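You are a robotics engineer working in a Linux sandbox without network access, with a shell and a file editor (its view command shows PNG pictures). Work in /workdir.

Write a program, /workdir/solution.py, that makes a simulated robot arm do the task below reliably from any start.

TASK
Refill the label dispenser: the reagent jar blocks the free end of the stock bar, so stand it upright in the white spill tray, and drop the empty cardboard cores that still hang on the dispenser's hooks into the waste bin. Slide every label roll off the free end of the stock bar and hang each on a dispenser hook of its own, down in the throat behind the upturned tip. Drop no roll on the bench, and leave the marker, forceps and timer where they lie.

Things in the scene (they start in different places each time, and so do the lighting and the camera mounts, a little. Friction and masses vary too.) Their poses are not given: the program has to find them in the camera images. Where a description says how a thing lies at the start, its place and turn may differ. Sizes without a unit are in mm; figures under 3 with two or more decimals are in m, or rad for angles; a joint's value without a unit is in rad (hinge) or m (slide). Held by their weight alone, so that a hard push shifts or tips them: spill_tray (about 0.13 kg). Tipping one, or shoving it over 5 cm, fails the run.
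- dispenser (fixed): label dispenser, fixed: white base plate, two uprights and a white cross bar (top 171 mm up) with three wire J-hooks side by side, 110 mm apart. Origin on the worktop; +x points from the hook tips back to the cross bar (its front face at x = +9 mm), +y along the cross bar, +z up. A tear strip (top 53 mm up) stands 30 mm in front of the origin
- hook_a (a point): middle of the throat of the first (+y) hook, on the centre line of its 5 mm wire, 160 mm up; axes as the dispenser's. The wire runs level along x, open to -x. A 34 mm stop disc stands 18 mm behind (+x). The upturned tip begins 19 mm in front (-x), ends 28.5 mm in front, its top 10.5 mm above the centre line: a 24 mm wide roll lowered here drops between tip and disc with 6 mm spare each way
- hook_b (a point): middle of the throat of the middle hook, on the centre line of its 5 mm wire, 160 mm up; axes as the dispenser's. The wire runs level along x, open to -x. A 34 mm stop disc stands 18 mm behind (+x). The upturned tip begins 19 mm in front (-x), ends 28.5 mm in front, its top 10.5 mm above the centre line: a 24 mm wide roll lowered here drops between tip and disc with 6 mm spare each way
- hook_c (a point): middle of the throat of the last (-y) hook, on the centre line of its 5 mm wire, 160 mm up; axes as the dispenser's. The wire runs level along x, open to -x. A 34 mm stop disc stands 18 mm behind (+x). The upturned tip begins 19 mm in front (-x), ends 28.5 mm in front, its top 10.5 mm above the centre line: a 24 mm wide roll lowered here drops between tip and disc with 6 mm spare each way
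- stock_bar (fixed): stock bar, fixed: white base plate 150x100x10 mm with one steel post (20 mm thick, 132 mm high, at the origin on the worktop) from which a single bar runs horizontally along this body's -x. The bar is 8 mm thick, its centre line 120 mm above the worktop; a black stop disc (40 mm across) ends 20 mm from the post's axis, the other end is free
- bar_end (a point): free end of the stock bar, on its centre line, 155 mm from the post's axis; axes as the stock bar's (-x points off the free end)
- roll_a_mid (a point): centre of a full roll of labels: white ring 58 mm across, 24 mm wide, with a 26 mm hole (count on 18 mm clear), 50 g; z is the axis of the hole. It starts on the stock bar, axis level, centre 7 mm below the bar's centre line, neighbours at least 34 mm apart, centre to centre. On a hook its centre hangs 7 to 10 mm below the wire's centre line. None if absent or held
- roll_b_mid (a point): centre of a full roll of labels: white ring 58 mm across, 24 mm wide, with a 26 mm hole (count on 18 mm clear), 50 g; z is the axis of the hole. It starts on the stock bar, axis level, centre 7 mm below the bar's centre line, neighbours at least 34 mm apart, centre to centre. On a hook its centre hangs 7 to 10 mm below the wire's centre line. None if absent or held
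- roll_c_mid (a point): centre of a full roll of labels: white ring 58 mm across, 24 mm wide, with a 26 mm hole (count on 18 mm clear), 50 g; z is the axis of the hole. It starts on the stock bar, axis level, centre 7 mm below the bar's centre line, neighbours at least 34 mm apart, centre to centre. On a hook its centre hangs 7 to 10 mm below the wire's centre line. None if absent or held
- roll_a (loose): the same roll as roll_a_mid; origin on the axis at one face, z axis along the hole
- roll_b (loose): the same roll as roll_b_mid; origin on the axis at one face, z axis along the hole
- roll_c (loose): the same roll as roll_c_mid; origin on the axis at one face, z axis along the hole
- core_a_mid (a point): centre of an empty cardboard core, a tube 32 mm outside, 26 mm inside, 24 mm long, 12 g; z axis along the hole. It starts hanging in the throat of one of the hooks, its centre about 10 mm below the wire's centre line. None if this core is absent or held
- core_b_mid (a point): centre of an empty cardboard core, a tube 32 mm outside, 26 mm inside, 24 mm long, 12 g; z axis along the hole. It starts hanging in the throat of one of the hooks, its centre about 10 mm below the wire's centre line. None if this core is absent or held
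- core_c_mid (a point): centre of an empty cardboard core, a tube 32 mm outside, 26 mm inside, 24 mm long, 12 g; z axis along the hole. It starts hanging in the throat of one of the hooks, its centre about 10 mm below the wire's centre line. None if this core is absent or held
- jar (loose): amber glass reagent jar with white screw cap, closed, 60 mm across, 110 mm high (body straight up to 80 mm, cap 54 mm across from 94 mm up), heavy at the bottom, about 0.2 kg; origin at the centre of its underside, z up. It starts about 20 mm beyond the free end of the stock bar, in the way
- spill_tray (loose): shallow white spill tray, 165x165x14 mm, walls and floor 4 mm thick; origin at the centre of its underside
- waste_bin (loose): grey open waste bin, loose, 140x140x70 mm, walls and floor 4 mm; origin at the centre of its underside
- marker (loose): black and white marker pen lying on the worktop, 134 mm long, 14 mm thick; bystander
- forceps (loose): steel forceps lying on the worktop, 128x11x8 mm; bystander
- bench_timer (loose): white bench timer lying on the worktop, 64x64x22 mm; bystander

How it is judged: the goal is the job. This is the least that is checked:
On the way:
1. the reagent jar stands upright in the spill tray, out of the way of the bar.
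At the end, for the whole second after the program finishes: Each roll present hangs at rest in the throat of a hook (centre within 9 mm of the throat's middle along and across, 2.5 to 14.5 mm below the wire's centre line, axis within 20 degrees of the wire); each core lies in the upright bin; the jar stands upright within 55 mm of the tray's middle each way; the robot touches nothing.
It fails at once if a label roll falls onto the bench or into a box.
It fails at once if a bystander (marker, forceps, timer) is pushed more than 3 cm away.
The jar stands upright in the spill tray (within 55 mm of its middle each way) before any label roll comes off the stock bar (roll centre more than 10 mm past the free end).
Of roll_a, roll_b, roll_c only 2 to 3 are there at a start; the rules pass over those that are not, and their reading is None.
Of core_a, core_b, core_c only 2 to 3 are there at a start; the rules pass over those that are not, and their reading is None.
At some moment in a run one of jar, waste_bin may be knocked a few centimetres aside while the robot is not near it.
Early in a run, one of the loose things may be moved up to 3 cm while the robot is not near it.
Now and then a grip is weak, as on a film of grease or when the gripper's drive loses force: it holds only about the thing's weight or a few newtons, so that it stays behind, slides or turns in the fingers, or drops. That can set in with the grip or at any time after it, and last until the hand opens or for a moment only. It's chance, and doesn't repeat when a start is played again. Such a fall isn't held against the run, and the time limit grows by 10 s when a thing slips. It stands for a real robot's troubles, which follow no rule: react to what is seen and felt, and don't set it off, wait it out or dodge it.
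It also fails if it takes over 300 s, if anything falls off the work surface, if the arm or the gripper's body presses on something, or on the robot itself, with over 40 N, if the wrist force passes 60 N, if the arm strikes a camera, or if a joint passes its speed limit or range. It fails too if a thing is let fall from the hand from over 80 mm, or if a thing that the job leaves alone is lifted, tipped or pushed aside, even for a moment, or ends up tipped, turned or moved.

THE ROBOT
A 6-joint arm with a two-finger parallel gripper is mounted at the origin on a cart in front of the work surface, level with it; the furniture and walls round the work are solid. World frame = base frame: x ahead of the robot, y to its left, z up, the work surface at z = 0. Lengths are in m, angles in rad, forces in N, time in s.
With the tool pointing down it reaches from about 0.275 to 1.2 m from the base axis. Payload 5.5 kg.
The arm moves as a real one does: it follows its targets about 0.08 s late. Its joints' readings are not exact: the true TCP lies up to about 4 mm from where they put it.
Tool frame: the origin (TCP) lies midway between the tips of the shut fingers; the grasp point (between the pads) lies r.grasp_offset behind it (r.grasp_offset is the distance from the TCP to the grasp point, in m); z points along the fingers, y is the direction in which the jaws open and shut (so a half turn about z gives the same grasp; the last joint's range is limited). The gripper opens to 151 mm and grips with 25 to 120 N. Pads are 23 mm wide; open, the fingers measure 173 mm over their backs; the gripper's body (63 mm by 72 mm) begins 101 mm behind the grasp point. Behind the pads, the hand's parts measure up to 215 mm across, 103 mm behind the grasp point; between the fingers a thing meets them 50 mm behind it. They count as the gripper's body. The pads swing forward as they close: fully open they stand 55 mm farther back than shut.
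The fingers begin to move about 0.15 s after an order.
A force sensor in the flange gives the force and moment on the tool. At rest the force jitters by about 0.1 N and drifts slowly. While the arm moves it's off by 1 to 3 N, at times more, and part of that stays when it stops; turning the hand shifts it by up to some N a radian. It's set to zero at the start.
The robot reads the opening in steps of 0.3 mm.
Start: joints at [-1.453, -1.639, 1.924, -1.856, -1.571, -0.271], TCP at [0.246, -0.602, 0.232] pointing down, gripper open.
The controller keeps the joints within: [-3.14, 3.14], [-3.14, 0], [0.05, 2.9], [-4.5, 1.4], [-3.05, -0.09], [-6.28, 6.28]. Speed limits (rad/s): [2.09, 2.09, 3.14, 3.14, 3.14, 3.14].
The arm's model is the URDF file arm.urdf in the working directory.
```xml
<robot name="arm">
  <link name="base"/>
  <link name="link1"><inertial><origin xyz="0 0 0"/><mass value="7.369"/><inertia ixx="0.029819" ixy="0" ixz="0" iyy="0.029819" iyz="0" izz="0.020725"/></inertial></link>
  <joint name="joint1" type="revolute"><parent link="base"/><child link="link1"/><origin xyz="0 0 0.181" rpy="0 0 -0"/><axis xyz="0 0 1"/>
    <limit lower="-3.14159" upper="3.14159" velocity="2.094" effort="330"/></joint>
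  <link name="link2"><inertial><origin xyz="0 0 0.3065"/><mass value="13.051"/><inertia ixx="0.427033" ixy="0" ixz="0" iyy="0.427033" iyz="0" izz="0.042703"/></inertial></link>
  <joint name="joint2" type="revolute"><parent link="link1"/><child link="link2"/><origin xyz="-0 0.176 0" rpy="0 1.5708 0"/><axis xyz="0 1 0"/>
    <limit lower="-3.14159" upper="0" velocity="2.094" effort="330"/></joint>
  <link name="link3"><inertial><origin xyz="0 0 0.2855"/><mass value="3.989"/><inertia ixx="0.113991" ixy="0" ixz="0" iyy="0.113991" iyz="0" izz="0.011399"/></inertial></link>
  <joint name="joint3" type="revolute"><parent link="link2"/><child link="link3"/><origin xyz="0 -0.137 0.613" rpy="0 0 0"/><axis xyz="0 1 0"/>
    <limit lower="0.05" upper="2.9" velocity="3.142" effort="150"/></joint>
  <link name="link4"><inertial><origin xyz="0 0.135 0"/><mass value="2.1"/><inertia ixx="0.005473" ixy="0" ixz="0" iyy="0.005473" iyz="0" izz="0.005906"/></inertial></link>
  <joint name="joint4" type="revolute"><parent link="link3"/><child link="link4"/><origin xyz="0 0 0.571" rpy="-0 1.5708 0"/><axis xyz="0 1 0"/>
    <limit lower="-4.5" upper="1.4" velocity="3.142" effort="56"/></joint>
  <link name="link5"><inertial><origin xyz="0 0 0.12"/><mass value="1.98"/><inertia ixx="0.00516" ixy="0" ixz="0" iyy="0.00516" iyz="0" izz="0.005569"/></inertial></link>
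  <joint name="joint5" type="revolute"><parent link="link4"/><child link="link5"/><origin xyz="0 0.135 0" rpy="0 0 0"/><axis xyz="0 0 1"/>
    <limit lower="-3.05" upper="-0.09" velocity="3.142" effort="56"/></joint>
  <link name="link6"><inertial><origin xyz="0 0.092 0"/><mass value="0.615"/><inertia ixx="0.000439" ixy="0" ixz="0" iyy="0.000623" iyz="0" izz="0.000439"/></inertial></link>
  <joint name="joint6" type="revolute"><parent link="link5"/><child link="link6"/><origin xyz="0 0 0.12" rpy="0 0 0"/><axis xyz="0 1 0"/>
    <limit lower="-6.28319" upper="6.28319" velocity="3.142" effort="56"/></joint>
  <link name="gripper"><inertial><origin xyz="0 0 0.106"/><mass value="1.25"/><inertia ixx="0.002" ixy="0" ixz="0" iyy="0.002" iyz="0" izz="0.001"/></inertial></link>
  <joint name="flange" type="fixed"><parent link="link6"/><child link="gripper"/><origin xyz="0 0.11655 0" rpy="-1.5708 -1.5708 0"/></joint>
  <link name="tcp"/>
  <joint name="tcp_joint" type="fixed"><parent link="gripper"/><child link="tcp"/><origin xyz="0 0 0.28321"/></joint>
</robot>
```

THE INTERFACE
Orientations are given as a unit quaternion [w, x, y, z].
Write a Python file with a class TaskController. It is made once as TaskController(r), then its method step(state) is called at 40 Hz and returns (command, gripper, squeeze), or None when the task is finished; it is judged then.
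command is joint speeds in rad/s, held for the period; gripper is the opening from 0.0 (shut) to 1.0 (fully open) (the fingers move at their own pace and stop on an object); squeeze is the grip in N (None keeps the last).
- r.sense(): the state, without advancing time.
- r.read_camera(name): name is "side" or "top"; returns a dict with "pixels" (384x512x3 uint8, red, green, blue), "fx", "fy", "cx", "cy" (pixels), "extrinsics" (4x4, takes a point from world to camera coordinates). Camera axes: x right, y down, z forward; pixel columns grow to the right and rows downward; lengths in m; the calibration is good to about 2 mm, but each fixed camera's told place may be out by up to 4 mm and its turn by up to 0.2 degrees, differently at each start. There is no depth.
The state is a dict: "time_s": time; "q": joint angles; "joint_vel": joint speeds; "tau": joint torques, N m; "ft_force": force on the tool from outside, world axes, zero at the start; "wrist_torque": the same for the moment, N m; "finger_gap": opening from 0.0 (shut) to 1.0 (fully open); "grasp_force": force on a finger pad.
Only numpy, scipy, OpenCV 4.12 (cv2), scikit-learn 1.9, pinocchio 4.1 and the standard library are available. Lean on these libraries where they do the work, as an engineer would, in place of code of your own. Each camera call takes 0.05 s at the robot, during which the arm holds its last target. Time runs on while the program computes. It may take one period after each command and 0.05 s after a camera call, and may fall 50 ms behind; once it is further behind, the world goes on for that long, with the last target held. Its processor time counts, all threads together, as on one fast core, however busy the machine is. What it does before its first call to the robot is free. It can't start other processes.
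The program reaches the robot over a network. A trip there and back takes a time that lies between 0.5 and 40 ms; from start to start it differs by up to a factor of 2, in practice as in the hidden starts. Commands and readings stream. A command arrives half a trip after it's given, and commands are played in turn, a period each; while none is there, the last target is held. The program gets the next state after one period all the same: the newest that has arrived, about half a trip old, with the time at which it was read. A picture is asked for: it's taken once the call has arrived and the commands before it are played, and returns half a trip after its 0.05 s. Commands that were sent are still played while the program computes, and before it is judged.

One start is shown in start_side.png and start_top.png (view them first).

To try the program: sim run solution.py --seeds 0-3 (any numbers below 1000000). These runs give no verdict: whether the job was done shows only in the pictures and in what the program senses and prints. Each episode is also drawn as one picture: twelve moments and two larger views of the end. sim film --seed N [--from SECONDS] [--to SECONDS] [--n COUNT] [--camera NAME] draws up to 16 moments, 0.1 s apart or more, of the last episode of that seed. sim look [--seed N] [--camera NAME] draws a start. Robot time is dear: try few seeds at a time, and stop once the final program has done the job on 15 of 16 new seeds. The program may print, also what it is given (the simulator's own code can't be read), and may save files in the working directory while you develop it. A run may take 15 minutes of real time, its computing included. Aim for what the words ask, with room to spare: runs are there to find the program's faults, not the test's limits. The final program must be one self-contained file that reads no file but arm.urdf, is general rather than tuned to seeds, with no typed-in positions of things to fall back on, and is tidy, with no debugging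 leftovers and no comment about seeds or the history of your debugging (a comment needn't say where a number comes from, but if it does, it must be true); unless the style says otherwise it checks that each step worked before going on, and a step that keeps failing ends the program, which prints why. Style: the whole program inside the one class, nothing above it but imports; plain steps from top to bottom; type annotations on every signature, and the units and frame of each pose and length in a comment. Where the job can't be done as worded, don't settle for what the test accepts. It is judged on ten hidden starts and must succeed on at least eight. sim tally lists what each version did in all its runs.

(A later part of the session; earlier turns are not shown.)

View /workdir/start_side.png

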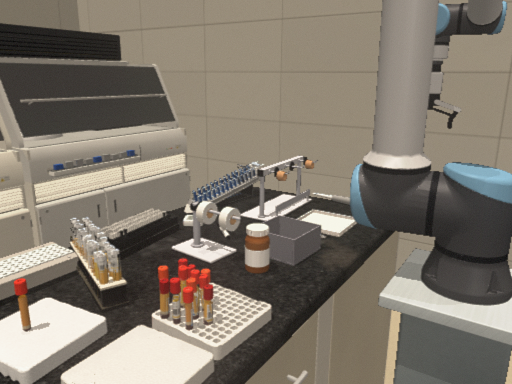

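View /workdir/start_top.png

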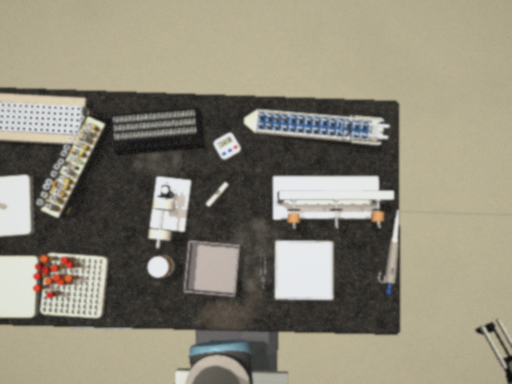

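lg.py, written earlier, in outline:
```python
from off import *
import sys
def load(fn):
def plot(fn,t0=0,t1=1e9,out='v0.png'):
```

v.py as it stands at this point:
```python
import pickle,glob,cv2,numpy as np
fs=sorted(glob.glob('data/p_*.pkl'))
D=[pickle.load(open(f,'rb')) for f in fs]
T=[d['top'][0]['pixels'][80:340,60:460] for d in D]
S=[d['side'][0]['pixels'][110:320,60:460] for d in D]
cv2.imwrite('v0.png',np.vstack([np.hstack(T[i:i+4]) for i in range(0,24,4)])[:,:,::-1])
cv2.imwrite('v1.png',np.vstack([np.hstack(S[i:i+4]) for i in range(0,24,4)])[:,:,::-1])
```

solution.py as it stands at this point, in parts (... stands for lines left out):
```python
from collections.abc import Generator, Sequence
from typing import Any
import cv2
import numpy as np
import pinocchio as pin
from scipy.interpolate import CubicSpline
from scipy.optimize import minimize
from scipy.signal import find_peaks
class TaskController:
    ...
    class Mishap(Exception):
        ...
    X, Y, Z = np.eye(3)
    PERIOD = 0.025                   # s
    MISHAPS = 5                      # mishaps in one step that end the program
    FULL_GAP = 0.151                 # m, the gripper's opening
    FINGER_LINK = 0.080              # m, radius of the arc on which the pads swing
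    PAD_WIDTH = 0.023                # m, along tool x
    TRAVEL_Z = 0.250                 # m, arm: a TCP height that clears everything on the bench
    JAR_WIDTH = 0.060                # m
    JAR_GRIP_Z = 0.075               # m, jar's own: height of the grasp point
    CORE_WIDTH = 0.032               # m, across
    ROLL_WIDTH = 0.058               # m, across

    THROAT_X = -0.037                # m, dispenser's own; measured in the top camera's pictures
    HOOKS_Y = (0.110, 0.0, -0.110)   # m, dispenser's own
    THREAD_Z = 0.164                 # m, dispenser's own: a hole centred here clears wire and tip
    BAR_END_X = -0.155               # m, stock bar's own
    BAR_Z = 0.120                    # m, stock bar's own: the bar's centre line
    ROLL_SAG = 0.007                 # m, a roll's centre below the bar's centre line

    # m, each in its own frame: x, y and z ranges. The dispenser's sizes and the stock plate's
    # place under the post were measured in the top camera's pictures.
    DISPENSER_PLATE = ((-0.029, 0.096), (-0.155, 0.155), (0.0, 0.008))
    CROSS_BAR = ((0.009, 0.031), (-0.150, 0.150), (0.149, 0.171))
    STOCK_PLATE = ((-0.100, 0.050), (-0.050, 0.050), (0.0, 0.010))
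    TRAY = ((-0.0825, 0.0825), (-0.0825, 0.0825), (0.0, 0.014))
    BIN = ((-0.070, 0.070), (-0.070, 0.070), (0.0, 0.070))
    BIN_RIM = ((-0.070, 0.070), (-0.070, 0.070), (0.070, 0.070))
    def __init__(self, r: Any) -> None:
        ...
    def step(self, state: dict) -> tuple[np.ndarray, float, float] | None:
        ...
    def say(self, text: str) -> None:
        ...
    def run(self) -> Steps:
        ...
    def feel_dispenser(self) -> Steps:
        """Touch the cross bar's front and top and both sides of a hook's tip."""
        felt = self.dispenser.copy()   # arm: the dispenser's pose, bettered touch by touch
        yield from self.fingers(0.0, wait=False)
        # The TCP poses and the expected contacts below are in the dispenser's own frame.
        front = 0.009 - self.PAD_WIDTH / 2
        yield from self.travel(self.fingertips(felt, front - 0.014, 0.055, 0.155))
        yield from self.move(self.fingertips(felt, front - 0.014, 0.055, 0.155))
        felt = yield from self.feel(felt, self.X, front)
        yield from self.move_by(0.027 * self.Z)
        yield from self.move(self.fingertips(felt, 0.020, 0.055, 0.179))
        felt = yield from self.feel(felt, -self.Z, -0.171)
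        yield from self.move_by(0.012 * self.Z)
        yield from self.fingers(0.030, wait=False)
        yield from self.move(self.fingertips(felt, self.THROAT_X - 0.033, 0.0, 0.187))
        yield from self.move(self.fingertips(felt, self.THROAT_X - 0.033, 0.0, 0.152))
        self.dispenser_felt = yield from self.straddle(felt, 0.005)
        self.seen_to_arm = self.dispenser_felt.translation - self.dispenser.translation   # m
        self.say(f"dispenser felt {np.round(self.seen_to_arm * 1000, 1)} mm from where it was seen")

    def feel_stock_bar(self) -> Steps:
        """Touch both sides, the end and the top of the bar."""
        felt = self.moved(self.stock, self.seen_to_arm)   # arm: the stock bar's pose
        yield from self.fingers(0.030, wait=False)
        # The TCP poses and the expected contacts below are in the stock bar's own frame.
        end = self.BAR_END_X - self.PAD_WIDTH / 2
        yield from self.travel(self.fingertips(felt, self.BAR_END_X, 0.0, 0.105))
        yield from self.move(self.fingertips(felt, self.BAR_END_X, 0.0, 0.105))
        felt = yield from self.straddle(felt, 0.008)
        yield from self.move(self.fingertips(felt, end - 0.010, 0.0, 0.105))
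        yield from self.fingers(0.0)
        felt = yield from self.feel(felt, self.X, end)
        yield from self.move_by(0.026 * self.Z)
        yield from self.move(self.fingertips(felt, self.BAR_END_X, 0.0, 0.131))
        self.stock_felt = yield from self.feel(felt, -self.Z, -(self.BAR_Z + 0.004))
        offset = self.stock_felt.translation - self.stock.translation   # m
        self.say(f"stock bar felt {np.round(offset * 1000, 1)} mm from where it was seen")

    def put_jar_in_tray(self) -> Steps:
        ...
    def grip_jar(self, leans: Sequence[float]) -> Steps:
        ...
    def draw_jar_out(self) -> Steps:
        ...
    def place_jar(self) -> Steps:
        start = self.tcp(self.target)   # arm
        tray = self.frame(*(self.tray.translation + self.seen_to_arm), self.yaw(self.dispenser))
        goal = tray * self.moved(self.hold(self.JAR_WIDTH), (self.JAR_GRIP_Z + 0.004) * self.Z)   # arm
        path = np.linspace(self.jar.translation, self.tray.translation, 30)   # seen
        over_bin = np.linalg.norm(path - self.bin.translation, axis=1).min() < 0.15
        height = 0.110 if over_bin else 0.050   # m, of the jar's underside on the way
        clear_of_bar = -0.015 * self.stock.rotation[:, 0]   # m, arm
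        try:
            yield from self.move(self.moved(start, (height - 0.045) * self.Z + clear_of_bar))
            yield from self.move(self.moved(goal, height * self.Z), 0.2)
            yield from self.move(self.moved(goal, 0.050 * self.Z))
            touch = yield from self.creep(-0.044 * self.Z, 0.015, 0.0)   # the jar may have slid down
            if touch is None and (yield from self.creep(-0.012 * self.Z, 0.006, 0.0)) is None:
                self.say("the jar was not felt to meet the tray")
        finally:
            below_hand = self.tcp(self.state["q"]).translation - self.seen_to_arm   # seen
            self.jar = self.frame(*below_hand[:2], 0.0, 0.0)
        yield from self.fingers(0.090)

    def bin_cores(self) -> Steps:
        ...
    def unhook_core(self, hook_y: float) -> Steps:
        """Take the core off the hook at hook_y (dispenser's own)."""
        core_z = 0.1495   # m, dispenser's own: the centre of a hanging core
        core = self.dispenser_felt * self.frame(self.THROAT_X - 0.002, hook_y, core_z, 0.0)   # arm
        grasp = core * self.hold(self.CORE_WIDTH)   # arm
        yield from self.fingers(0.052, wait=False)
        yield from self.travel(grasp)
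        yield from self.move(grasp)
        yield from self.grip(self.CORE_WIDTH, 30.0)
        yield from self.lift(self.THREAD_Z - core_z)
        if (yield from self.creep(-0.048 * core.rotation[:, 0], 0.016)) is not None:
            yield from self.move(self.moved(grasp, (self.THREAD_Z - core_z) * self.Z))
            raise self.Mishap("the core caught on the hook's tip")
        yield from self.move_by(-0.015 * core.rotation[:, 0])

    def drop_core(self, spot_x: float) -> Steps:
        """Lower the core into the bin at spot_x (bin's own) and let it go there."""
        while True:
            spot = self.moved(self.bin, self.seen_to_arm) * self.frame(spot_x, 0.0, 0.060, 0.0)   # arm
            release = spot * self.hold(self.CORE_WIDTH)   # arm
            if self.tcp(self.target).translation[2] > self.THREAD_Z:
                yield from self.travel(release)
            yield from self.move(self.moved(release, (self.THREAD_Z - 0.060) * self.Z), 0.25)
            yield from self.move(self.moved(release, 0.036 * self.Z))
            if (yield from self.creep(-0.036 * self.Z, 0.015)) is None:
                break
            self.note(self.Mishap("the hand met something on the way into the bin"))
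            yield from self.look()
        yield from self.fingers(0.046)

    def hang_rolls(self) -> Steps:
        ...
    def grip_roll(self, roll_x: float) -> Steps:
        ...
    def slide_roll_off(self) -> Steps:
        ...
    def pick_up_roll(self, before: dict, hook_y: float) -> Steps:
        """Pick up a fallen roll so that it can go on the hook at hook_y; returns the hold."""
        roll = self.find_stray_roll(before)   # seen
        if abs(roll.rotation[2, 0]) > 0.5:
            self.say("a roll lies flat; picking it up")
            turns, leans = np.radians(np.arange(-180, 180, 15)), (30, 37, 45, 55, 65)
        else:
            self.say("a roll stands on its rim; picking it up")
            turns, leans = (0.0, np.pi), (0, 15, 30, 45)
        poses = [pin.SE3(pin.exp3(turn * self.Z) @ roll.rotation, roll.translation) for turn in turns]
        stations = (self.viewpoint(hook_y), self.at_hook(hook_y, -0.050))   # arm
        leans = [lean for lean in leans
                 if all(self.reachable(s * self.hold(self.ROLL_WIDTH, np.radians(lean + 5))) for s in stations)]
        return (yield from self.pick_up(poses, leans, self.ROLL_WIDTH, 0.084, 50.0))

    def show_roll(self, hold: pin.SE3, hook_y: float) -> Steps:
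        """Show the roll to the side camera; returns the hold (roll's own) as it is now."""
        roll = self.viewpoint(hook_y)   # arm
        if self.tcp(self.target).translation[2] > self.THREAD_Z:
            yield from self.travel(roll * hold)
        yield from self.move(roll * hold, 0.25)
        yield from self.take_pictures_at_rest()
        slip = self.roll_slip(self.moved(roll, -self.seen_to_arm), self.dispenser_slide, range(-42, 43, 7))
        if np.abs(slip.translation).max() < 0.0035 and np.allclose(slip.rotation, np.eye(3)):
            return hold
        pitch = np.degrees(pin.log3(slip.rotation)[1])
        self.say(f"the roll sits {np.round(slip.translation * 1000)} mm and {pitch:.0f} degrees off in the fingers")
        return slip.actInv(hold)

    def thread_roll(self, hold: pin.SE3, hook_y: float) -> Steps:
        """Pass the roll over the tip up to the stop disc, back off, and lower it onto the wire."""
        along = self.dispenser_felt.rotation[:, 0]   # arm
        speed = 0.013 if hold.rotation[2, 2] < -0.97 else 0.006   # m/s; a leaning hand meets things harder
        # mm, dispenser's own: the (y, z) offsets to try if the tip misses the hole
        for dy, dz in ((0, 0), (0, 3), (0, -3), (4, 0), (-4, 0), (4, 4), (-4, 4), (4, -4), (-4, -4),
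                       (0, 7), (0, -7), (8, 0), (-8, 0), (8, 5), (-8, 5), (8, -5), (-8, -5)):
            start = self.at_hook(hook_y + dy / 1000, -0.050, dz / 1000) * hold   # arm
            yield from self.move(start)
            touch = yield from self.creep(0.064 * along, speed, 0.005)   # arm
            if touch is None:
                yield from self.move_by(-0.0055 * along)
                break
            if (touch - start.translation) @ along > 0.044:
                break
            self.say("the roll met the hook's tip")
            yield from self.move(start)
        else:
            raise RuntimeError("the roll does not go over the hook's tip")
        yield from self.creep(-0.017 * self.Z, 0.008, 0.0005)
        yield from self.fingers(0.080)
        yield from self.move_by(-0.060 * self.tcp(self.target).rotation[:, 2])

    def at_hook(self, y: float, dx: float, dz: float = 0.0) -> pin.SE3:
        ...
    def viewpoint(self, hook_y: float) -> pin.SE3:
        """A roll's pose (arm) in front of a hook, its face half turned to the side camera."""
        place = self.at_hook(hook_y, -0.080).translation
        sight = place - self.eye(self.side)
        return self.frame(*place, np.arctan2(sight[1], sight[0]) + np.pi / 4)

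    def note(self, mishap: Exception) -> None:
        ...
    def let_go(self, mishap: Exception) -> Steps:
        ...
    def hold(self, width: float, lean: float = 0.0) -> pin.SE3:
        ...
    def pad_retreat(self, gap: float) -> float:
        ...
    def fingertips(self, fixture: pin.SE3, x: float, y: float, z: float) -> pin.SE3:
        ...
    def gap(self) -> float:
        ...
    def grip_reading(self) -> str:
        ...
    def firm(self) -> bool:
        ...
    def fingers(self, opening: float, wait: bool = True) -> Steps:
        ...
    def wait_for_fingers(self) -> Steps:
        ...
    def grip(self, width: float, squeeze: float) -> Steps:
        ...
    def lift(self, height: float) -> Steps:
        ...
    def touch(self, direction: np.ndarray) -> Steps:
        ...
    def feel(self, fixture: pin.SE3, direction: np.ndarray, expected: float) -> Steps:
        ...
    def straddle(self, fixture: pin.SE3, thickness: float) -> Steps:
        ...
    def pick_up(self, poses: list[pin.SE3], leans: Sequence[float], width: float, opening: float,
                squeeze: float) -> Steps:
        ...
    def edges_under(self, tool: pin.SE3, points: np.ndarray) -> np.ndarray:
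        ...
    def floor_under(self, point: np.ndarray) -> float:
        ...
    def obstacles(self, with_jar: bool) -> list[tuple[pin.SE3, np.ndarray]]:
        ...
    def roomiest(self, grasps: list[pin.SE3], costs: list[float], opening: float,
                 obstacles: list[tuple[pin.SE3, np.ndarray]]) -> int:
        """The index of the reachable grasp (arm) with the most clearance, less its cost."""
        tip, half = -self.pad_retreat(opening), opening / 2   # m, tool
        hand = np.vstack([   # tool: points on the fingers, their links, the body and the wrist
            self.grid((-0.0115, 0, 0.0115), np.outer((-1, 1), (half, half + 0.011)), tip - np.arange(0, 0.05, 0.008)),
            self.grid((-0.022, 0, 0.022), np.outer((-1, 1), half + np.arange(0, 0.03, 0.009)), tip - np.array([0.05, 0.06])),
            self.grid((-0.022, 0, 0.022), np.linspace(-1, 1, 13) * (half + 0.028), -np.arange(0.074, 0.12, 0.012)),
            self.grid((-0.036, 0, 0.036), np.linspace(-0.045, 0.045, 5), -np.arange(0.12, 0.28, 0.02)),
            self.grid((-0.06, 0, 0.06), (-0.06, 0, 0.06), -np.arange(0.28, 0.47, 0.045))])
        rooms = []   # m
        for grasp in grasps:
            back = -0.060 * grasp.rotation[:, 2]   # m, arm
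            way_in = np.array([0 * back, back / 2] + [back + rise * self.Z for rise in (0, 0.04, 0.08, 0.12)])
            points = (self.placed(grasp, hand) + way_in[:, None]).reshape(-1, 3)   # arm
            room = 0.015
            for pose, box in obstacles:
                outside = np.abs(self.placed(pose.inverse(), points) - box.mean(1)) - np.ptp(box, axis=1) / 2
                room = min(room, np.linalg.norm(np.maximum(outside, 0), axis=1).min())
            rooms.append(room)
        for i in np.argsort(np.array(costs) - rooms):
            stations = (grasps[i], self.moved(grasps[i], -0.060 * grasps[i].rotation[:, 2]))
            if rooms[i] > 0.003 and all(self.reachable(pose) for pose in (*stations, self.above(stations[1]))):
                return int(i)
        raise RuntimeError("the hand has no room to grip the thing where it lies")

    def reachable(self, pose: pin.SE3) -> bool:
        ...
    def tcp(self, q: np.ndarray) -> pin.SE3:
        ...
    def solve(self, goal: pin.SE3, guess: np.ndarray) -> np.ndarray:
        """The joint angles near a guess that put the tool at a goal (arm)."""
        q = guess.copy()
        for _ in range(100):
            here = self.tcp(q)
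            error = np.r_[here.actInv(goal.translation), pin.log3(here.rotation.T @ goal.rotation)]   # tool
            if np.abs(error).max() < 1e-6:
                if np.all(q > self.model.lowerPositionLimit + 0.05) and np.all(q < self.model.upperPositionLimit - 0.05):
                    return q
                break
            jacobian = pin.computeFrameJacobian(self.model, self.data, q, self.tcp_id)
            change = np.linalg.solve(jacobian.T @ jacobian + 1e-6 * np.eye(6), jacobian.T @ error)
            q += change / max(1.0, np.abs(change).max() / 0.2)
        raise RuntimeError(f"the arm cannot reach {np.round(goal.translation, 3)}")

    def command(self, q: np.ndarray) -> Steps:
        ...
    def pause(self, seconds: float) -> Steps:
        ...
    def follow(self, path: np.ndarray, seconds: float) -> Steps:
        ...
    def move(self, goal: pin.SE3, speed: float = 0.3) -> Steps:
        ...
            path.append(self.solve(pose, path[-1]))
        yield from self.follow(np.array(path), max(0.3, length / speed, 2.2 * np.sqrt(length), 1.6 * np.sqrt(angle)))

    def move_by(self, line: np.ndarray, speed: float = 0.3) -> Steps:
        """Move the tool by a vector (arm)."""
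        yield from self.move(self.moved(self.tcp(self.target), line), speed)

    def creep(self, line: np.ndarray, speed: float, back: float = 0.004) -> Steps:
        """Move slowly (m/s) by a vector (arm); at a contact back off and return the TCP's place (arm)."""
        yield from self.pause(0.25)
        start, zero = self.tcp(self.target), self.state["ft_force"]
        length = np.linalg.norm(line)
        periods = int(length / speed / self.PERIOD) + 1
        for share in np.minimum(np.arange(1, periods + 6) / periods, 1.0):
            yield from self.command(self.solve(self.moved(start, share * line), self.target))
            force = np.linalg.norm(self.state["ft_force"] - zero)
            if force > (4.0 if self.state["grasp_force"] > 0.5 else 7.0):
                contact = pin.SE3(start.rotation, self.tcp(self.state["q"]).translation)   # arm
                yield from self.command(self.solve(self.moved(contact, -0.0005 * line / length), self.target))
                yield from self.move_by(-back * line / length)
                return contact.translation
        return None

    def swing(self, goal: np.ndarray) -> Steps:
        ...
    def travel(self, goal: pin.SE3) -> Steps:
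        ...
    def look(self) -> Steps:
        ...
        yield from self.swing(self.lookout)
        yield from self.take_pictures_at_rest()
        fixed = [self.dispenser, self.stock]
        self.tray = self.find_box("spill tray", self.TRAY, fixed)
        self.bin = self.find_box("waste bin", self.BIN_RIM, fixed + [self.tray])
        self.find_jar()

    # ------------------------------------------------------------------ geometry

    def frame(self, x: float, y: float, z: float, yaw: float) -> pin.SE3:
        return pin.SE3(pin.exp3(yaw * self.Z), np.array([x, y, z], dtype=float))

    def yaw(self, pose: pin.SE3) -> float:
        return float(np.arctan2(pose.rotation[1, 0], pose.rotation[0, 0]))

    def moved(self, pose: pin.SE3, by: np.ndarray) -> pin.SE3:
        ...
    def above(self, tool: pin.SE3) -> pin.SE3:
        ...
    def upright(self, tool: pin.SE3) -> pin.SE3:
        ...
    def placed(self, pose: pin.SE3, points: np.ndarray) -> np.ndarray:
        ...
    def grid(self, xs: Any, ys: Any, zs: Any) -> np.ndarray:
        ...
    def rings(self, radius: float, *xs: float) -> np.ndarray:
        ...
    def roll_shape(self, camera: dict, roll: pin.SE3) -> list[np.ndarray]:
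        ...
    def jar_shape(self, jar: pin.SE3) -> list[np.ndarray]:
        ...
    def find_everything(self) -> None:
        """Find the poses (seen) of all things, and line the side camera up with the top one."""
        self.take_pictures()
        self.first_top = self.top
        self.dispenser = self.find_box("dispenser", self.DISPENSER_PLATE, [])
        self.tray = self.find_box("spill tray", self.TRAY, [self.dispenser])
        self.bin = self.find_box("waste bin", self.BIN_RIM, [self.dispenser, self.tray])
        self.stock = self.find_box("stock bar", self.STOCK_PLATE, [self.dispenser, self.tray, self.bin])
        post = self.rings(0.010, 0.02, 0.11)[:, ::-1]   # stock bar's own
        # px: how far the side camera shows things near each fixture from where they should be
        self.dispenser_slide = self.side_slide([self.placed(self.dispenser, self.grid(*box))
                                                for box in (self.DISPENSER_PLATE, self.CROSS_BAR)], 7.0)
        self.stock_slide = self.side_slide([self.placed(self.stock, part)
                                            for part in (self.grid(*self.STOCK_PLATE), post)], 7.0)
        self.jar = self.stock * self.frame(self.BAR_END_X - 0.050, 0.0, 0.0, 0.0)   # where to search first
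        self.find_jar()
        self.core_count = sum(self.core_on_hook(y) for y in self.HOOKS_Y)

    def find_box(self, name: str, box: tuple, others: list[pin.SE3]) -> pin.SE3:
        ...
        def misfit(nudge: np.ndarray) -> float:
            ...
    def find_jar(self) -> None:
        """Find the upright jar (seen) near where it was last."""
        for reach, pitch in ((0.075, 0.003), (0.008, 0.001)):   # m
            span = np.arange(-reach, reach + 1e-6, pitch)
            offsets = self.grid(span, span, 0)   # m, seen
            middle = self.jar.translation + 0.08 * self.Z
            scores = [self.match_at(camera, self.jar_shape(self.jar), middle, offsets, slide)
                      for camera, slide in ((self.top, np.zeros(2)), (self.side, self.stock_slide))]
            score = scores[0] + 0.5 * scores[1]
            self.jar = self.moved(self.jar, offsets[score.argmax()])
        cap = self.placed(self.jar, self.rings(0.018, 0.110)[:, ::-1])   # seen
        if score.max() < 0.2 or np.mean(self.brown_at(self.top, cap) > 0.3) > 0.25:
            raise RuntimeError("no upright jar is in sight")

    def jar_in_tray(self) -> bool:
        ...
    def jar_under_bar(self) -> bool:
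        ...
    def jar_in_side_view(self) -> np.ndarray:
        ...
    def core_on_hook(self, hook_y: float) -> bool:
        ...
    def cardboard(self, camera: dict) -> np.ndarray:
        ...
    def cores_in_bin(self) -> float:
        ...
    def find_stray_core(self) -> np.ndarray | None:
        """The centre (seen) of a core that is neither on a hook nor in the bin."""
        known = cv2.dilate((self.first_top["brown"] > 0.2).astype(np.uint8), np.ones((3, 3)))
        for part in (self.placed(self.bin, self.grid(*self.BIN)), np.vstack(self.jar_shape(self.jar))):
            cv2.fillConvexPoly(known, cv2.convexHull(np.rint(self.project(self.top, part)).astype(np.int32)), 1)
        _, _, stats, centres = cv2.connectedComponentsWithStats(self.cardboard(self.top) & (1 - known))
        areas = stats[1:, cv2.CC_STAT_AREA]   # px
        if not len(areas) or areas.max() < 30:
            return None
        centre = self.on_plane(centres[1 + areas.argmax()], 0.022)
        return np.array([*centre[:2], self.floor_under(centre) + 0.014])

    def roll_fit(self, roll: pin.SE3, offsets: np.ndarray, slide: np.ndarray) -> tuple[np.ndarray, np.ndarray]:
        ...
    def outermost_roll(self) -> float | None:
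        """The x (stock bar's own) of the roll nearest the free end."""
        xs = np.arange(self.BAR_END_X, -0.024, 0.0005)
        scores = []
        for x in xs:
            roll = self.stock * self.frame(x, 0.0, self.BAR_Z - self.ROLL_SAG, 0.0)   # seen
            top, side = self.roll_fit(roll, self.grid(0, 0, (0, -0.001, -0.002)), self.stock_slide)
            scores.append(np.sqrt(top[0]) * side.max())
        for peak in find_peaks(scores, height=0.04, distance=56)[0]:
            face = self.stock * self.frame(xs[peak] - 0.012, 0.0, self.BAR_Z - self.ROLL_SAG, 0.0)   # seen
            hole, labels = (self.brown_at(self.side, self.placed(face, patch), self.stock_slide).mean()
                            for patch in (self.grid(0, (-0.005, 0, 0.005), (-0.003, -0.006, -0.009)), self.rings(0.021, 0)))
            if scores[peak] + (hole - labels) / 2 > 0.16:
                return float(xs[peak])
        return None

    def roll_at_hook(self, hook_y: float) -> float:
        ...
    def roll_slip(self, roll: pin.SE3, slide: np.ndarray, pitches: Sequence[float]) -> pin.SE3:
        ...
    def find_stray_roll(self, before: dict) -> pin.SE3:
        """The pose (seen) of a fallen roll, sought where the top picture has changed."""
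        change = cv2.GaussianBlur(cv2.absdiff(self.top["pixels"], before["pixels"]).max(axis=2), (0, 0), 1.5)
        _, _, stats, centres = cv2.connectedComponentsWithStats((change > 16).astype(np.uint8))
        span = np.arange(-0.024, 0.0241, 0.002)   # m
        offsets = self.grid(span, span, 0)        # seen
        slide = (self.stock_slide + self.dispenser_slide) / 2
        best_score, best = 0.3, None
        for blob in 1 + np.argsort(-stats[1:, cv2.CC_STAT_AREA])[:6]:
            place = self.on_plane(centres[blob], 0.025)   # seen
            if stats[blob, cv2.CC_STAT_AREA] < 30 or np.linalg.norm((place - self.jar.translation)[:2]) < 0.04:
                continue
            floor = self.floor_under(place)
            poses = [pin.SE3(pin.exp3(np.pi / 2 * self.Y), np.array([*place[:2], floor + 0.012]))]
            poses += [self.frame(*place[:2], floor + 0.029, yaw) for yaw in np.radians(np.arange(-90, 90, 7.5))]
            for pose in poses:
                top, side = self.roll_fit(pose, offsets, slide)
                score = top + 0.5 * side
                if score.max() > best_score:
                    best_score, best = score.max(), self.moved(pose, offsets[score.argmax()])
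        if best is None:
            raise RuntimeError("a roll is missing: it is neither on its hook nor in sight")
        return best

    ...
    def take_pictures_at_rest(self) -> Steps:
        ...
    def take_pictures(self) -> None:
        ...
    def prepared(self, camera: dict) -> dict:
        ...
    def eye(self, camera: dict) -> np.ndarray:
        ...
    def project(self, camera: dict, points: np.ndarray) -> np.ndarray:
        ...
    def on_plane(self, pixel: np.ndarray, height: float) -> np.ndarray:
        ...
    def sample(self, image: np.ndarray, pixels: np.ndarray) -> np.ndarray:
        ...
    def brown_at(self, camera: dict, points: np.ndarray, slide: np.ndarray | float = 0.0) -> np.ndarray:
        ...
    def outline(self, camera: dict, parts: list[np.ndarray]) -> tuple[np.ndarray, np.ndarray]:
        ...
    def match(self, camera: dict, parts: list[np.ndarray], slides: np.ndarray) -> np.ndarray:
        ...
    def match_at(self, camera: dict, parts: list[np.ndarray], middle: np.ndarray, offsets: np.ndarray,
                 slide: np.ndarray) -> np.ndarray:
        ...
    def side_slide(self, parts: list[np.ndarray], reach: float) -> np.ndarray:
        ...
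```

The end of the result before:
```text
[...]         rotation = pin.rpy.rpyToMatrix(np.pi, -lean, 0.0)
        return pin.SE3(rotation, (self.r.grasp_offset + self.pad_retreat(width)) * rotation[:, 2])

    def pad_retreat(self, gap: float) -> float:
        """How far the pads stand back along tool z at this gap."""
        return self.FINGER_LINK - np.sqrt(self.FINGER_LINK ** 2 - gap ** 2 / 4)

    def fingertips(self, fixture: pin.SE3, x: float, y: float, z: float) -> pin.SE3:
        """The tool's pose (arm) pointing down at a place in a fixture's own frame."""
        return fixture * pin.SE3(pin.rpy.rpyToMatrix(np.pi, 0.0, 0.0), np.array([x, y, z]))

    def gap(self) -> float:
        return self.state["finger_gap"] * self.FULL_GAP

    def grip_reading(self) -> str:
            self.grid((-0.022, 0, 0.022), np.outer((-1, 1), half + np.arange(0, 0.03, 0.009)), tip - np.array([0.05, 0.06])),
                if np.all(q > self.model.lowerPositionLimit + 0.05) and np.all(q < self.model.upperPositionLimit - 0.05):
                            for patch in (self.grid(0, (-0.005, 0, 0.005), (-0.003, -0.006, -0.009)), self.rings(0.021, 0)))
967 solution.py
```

```bash
cd /workdir; python - <<'E'
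s=open('solution.py').read()
def rep(a,b,n=1):
    global s
    assert s.count(a)==n,(s.count(a),a); s=s.replace(a,b)
rep('''    BAR_END_X =''','''    LANE_X = -0.125                  # m, dispenser's own: loads pass the hooks no nearer than this
    BAR_END_X =''')
rep('''    def creep(self''','''    def carry(self, goal: pin.SE3, speed: float) -> Steps:
        """Move like `move`, but round the hooks if the straight line comes near them."""
        side = 0.210   # m, dispenser's own: beyond this y the hand is past the dispenser
        ends = [self.dispenser_felt.actInv(pose.translation) for pose in (self.tcp(self.target), goal)]   # own
        line = np.linspace(*ends, 50)
        if np.any((line[:, 0] > self.LANE_X + 0.005) & (np.abs(line[:, 1]) < side)):
            for _, y, z in ends:
                corner = self.dispenser_felt.act(np.array([self.LANE_X, np.clip(y, -side, side), z]))   # arm
                yield from self.move(pin.SE3(goal.rotation, corner), speed)
        yield from self.move(goal, speed)

    def creep(self''')
rep("self.move(self.moved(goal, height * self.Z), 0.2)","self.carry(self.moved(goal, height * self.Z), 0.2)")
rep(".min() < 0.15",".min() < 0.17")
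rep("yield from self.move_by(-0.015 * core.rotation[:, 0])","yield from self.move_by((self.LANE_X - self.THROAT_X + 0.050) * core.rotation[:, 0])")
rep('''            if self.tcp(self.target).translation[2] > self.THREAD_Z:
                yield from self.travel(release)
            yield from self.move(self.moved(release, (self.THREAD_Z - 0.060) * self.Z), 0.25)
''','''            if self.tcp(self.target).translation[2] > self.THREAD_Z:
                yield from self.travel(release)
            else:
                yield from self.carry(self.moved(release, (self.THREAD_Z - 0.060) * self.Z), 0.25)
''')
rep("yield from self.move(roll * hold, 0.25)","yield from self.carry(roll * hold, 0.25)")
rep("place = self.at_hook(hook_y, -0.080).translation","place = self.at_hook(hook_y, self.LANE_X - self.THROAT_X).translation   # arm")
rep("sight = place - self.eye(self.side)","sight = place - self.eye(self.side)                                     # arm")
rep("front = 0.009 - self.PAD_WIDTH / 2","front = 0.009 - self.PAD_WIDTH / 2   # m, the TCP's x with the fingers against the cross bar")
rep("end = self.BAR_END_X - self.PAD_WIDTH / 2","end = self.BAR_END_X - self.PAD_WIDTH / 2   # m, the TCP's x with the fingers against the bar's end")
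rep("self.seen_to_arm), self.yaw(self.dispenser))","self.seen_to_arm), self.yaw(self.dispenser))   # arm")
rep('''        poses = [pin.SE3(pin.exp3(turn * self.Z) @ roll.rotation, roll.translation) for turn in turns]''','''        poses = [pin.SE3(pin.exp3(turn * self.Z) @ roll.rotation, roll.translation) for turn in turns]   # seen''')
rep("self.move_by(-0.0055 * along)","self.move_by(-0.0055 * along)   # a weak grip yields at the disc unfelt")
rep('''            self.grid((-0.022, 0, 0.022), np.outer((-1, 1), half + np.arange(0, 0.03, 0.009)), tip - np.array([0.05, 0.06])),''',
'''            self.grid((-0.022, 0, 0.022), np.outer((-1, 1), half + np.arange(0, 0.03, 0.009)), (tip - 0.05, tip - 0.06)),''')
rep("np.outer((-1, 1), half + np.arange(0, 0.03, 0.009)), (tip","np.outer((-1, 1), links), (tip")
rep("        hand = np.vstack([","        links = half + np.arange(0, 0.03, 0.009)              # m, tool y\n        hand = np.vstack([")
rep('''                if np.all(q > self.model.lowerPositionLimit + 0.05) and np.all(q < self.model.upperPositionLimit - 0.05):
''','''                if min(np.r_[q - self.model.lowerPositionLimit, self.model.upperPositionLimit - q]) > 0.05:
''')
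rep('''            hole, labels = (self.brown_at(self.side, self.placed(face, patch), self.stock_slide).mean()
                            for patch in (self.grid(0, (-0.005, 0, 0.005), (-0.003, -0.006, -0.009)), self.rings(0.021, 0)))
''','''            patches = self.grid(0, (-0.005, 0, 0.005), (-0.003, -0.006, -0.009)), self.rings(0.021, 0)   # on the face
            hole, labels = (self.brown_at(self.side, self.placed(face, patch), self.stock_slide).mean()
                            for patch in patches)
''')
rep('''        """The x (stock bar's own) of the roll nearest the free end."""
        xs = np.arange(self.BAR_END_X, -0.024, 0.0005)''','''        """The x (stock bar's own) of the roll nearest the free end, known by its outline and brown hole."""
        xs = np.arange(self.BAR_END_X, -0.024, 0.0005)   # m, stock bar's own''')
rep('''    # ------------------------------------------------------------------ geometry
''','''    # ------------------------------------------------------------------ geometry
    # Poses and points (m) come out in the frame that they go in with.
''')
rep('''            poses = [pin.SE3(pin.exp3(np.pi / 2 * self.Y), np.array([*place[:2], floor + 0.012]))]''','''            poses = [pin.SE3(pin.exp3(np.pi / 2 * self.Y), np.array([*place[:2], floor + 0.012]))]   # seen''')
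rep("floor = self.floor_under(place)\n","floor = self.floor_under(place)   # m, seen\n")
rep("centre = self.on_plane(centres[1 + areas.argmax()], 0.022)","centre = self.on_plane(centres[1 + areas.argmax()], 0.022)   # seen")
rep("middle = self.jar.translation + 0.08 * self.Z","middle = self.jar.translation + 0.08 * self.Z   # seen")
rep("0.0, 0.0, 0.0)   # where to search first","0.0, 0.0, 0.0)   # seen: the middle of the search")
open('solution.py','w').write(s)
E
awk 'length>120' solution.py
cat > o7.py <<'E'
# kinematic dry run of the carries on every collected layout: least clearance of hand and load to the fixtures
from lg import *
import pinocchio as pin, itertools
cs=[]
for f in sorted(glob.glob('data/p_*.pkl')):
    c=T(R(pickle.load(open(f,'rb'))));c.find_everything();c.seen_to_arm=np.zeros(3);c.dispenser_felt=c.dispenser;c.stock_felt=c.stock;cs.append(c)
def clear(c,start,goal,w,load,obs):
    c.target=c.solve(start,c.lookout);half=w/2;tip=-c.pad_retreat(w)
    H=np.vstack([c.grid((-.0115,0,.0115),np.outer((-1,1),(half,half+.011)),tip-np.arange(0,.05,.008)),c.grid((-.022,0,.022),np.linspace(-1,1,13)*(half+.028),tip-np.arange(.035,.12,.01)),c.grid((-.036,0,.036),(-.045,0,.045),-np.arange(.12,.28,.02)),load+[0,0,tip-.018]])
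    m=1
    for k,_ in enumerate(c.carry(goal,.25)):
        P=c.placed(c.tcp(c.target),H)
        for pose,b in obs: m=min(m,np.linalg.norm(np.maximum(abs(c.placed(pose.inverse(),P)-b.mean(1))-np.ptp(b,axis=1)/2,0),axis=1).min())
    return round(m*1e3)
for i,c in enumerate(cs):
  for dy in (None,np.radians(15),np.radians(-15)):
    if dy is not None: c.dispenser=c.dispenser_felt=c.frame(*c.dispenser.translation,dy)
    O=c.obstacles(False); c.state['ft_force']=np.zeros(3)
    r=[clear(c,c.stock*c.frame(-.182,0,.164,0)*c.hold(.058),c.viewpoint(y)*c.hold(.058),.058,c.rings(.029,-.012,.012),O[:2]+[O[3],(O[4][0],np.array([[-.098,0],[-.029,.029],[.084,.142]]))]) for y in c.HOOKS_Y]
    k=[clear(c,c.at_hook(y,-.088)*c.hold(.032),c.bin*c.frame(.005,0,.164,0)*c.hold(.032),.032,c.rings(.016,-.012,.012),O[:6]) for y in c.HOOKS_Y]
    j=[clear(c,c.frame(*(c.jar.translation+[-.015,0,h+.075]),c.yaw(c.stock))*c.hold(.06),c.frame(*(c.tray.translation+[0,0,h+.079]),c.yaw(c.dispenser))*c.hold(.06),.06,c.rings(.03,-.035,0,.04,.075)[:,::-1],O[:6]) for h in(.05,.11)]
    print(i if dy is None else '',min(r),min(k),min(j),end=' | ')
  print()
E
python o7.py
```

```text
0 17 35 34 |  6 24 34 |  17 35 34 | 
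1 8 35 35 |  5 31 35 |  18 35 35 | 
2 15 35 34 |  5 35 34 |  18 35 34 | 
3 19 35 36 |  5 22 36 |  19 35 36 | 
4 18 35 37 |  5 21 37 |  18 35 37 | 
5 16 35 34 |  5 24 34 |  16 35 34 | 
6 18 35 32 |  6 35 32 |  18 35 32 | 
7 19 23 33 |  7 35 3 |  19 20 33 | 
8 19 35 35 |  7 35 35 |  19 35 35 | 
9 11 35 36 |  6 35 36 |  16 35 36 | 
10 14 35 25 |  7 35 27 |  14 35 25 | 
11 16 35 31 |  5 22 31 |  16 35 31 | 
12 11 33 36 |  5 26 36 |  15 35 36 | 
13 17 35 33 |  5 25 33 |  17 35 33 | 
14 9 35 32 |  5 35 32 |  18 35 31 | 
15 16 35 37 |  5 22 37 |  16 35 36 | 
16 19 35 32 |  6 35 19 |  19 35 32 | 
17 15 35 24 |  6 35 31 |  15 35 24 | 
18 19 35 34 |  5 35 34 |  19 35 34 | 
19 15 35 33 |  5 21 33 |  17 35 33 | 
20 18 35 33 |  6 23 33 |  18 35 33 | 
21 16 35 26 |  6 35 28 |  16 35 25 | 
22 14 35 35 |  6 35 35 |  19 35 35 | 
23 18 35 33 |  6 10 33 |  18 35 33 |
```

```bash
cd /workdir; sim run solution.py --seeds 100-103
```

```text
seed 100: ran (118.87 s, 5.58 s of it while the program computed)
  peaks (forces smoothed over 0.04 s; joint_speed as a share of its limit): {'wrist_N': 10.71, 'joint_speed': 0.72}
  printed:
     13.6 s  dispenser felt [-1.3  4.   0.7] mm from where it was seen
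     35.0 s  the jar stands in the tray
     46.9 s  stock bar felt [0.9 3.  0.2] mm from where it was seen
     78.1 s  2 cores lie in the bin
     97.0 s  a roll hangs on hook a
    116.7 s  a roll hangs on hook b
    116.7 s  done
seed 101: ran (119.84 s, 5.35 s of it while the program computed)
  peaks (forces smoothed over 0.04 s; joint_speed as a share of its limit): {'wrist_N': 11.55, 'joint_speed': 0.72}
  printed:
     12.6 s  dispenser felt [-4.1 -1.8  0.8] mm from where it was seen
     34.2 s  the jar stands in the tray
     46.3 s  stock bar felt [-2.1 -3.9  0.5] mm from where it was seen
     77.1 s  2 cores lie in the bin
     96.6 s  a roll hangs on hook a
    117.7 s  a roll hangs on hook b
    117.7 s  done
seed 102: ran (153.27 s, 6.51 s of it while the program computed)
  peaks (forces smoothed over 0.04 s; joint_speed as a share of its limit): {'wrist_N': 12.43, 'joint_speed': 0.72}
  printed:
     12.0 s  dispenser felt [-6.6 -5.9  0.8] mm from where it was seen
     33.6 s  the jar stands in the tray
     45.8 s  stock bar felt [-5.1 -7.9  0.3] mm from where it was seen
     91.3 s  3 cores lie in the bin
    110.3 s  a roll hangs on hook a
    130.1 s  a roll hangs on hook b
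    151.2 s  a roll hangs on hook c
    151.2 s  done
seed 103: ran (141.64 s, 6.22 s of it while the program computed)
  peaks (forces smoothed over 0.04 s; joint_speed as a share of its limit): {'wrist_N': 9.29, 'joint_speed': 0.72}
  printed:
     11.9 s  dispenser felt [ -3.1 -10.1   0.7] mm from where it was seen
     35.2 s  the jar stands in the tray
     46.9 s  stock bar felt [ -1.4 -12.1   0.4] mm from where it was seen
     97.5 s  3 cores lie in the bin
    118.0 s  a roll hangs on hook a
    139.5 s  a roll hangs on hook b
    139.5 s  done
seed 100 drawn, picture: /workdir/pics/film_51_100.png
seed 101 drawn, picture: /workdir/pics/film_51_101.png
seed 102 drawn, picture: /workdir/pics/film_51_102.png
seed 103 drawn, picture: /workdir/pics/film_51_103.png
4 run
```

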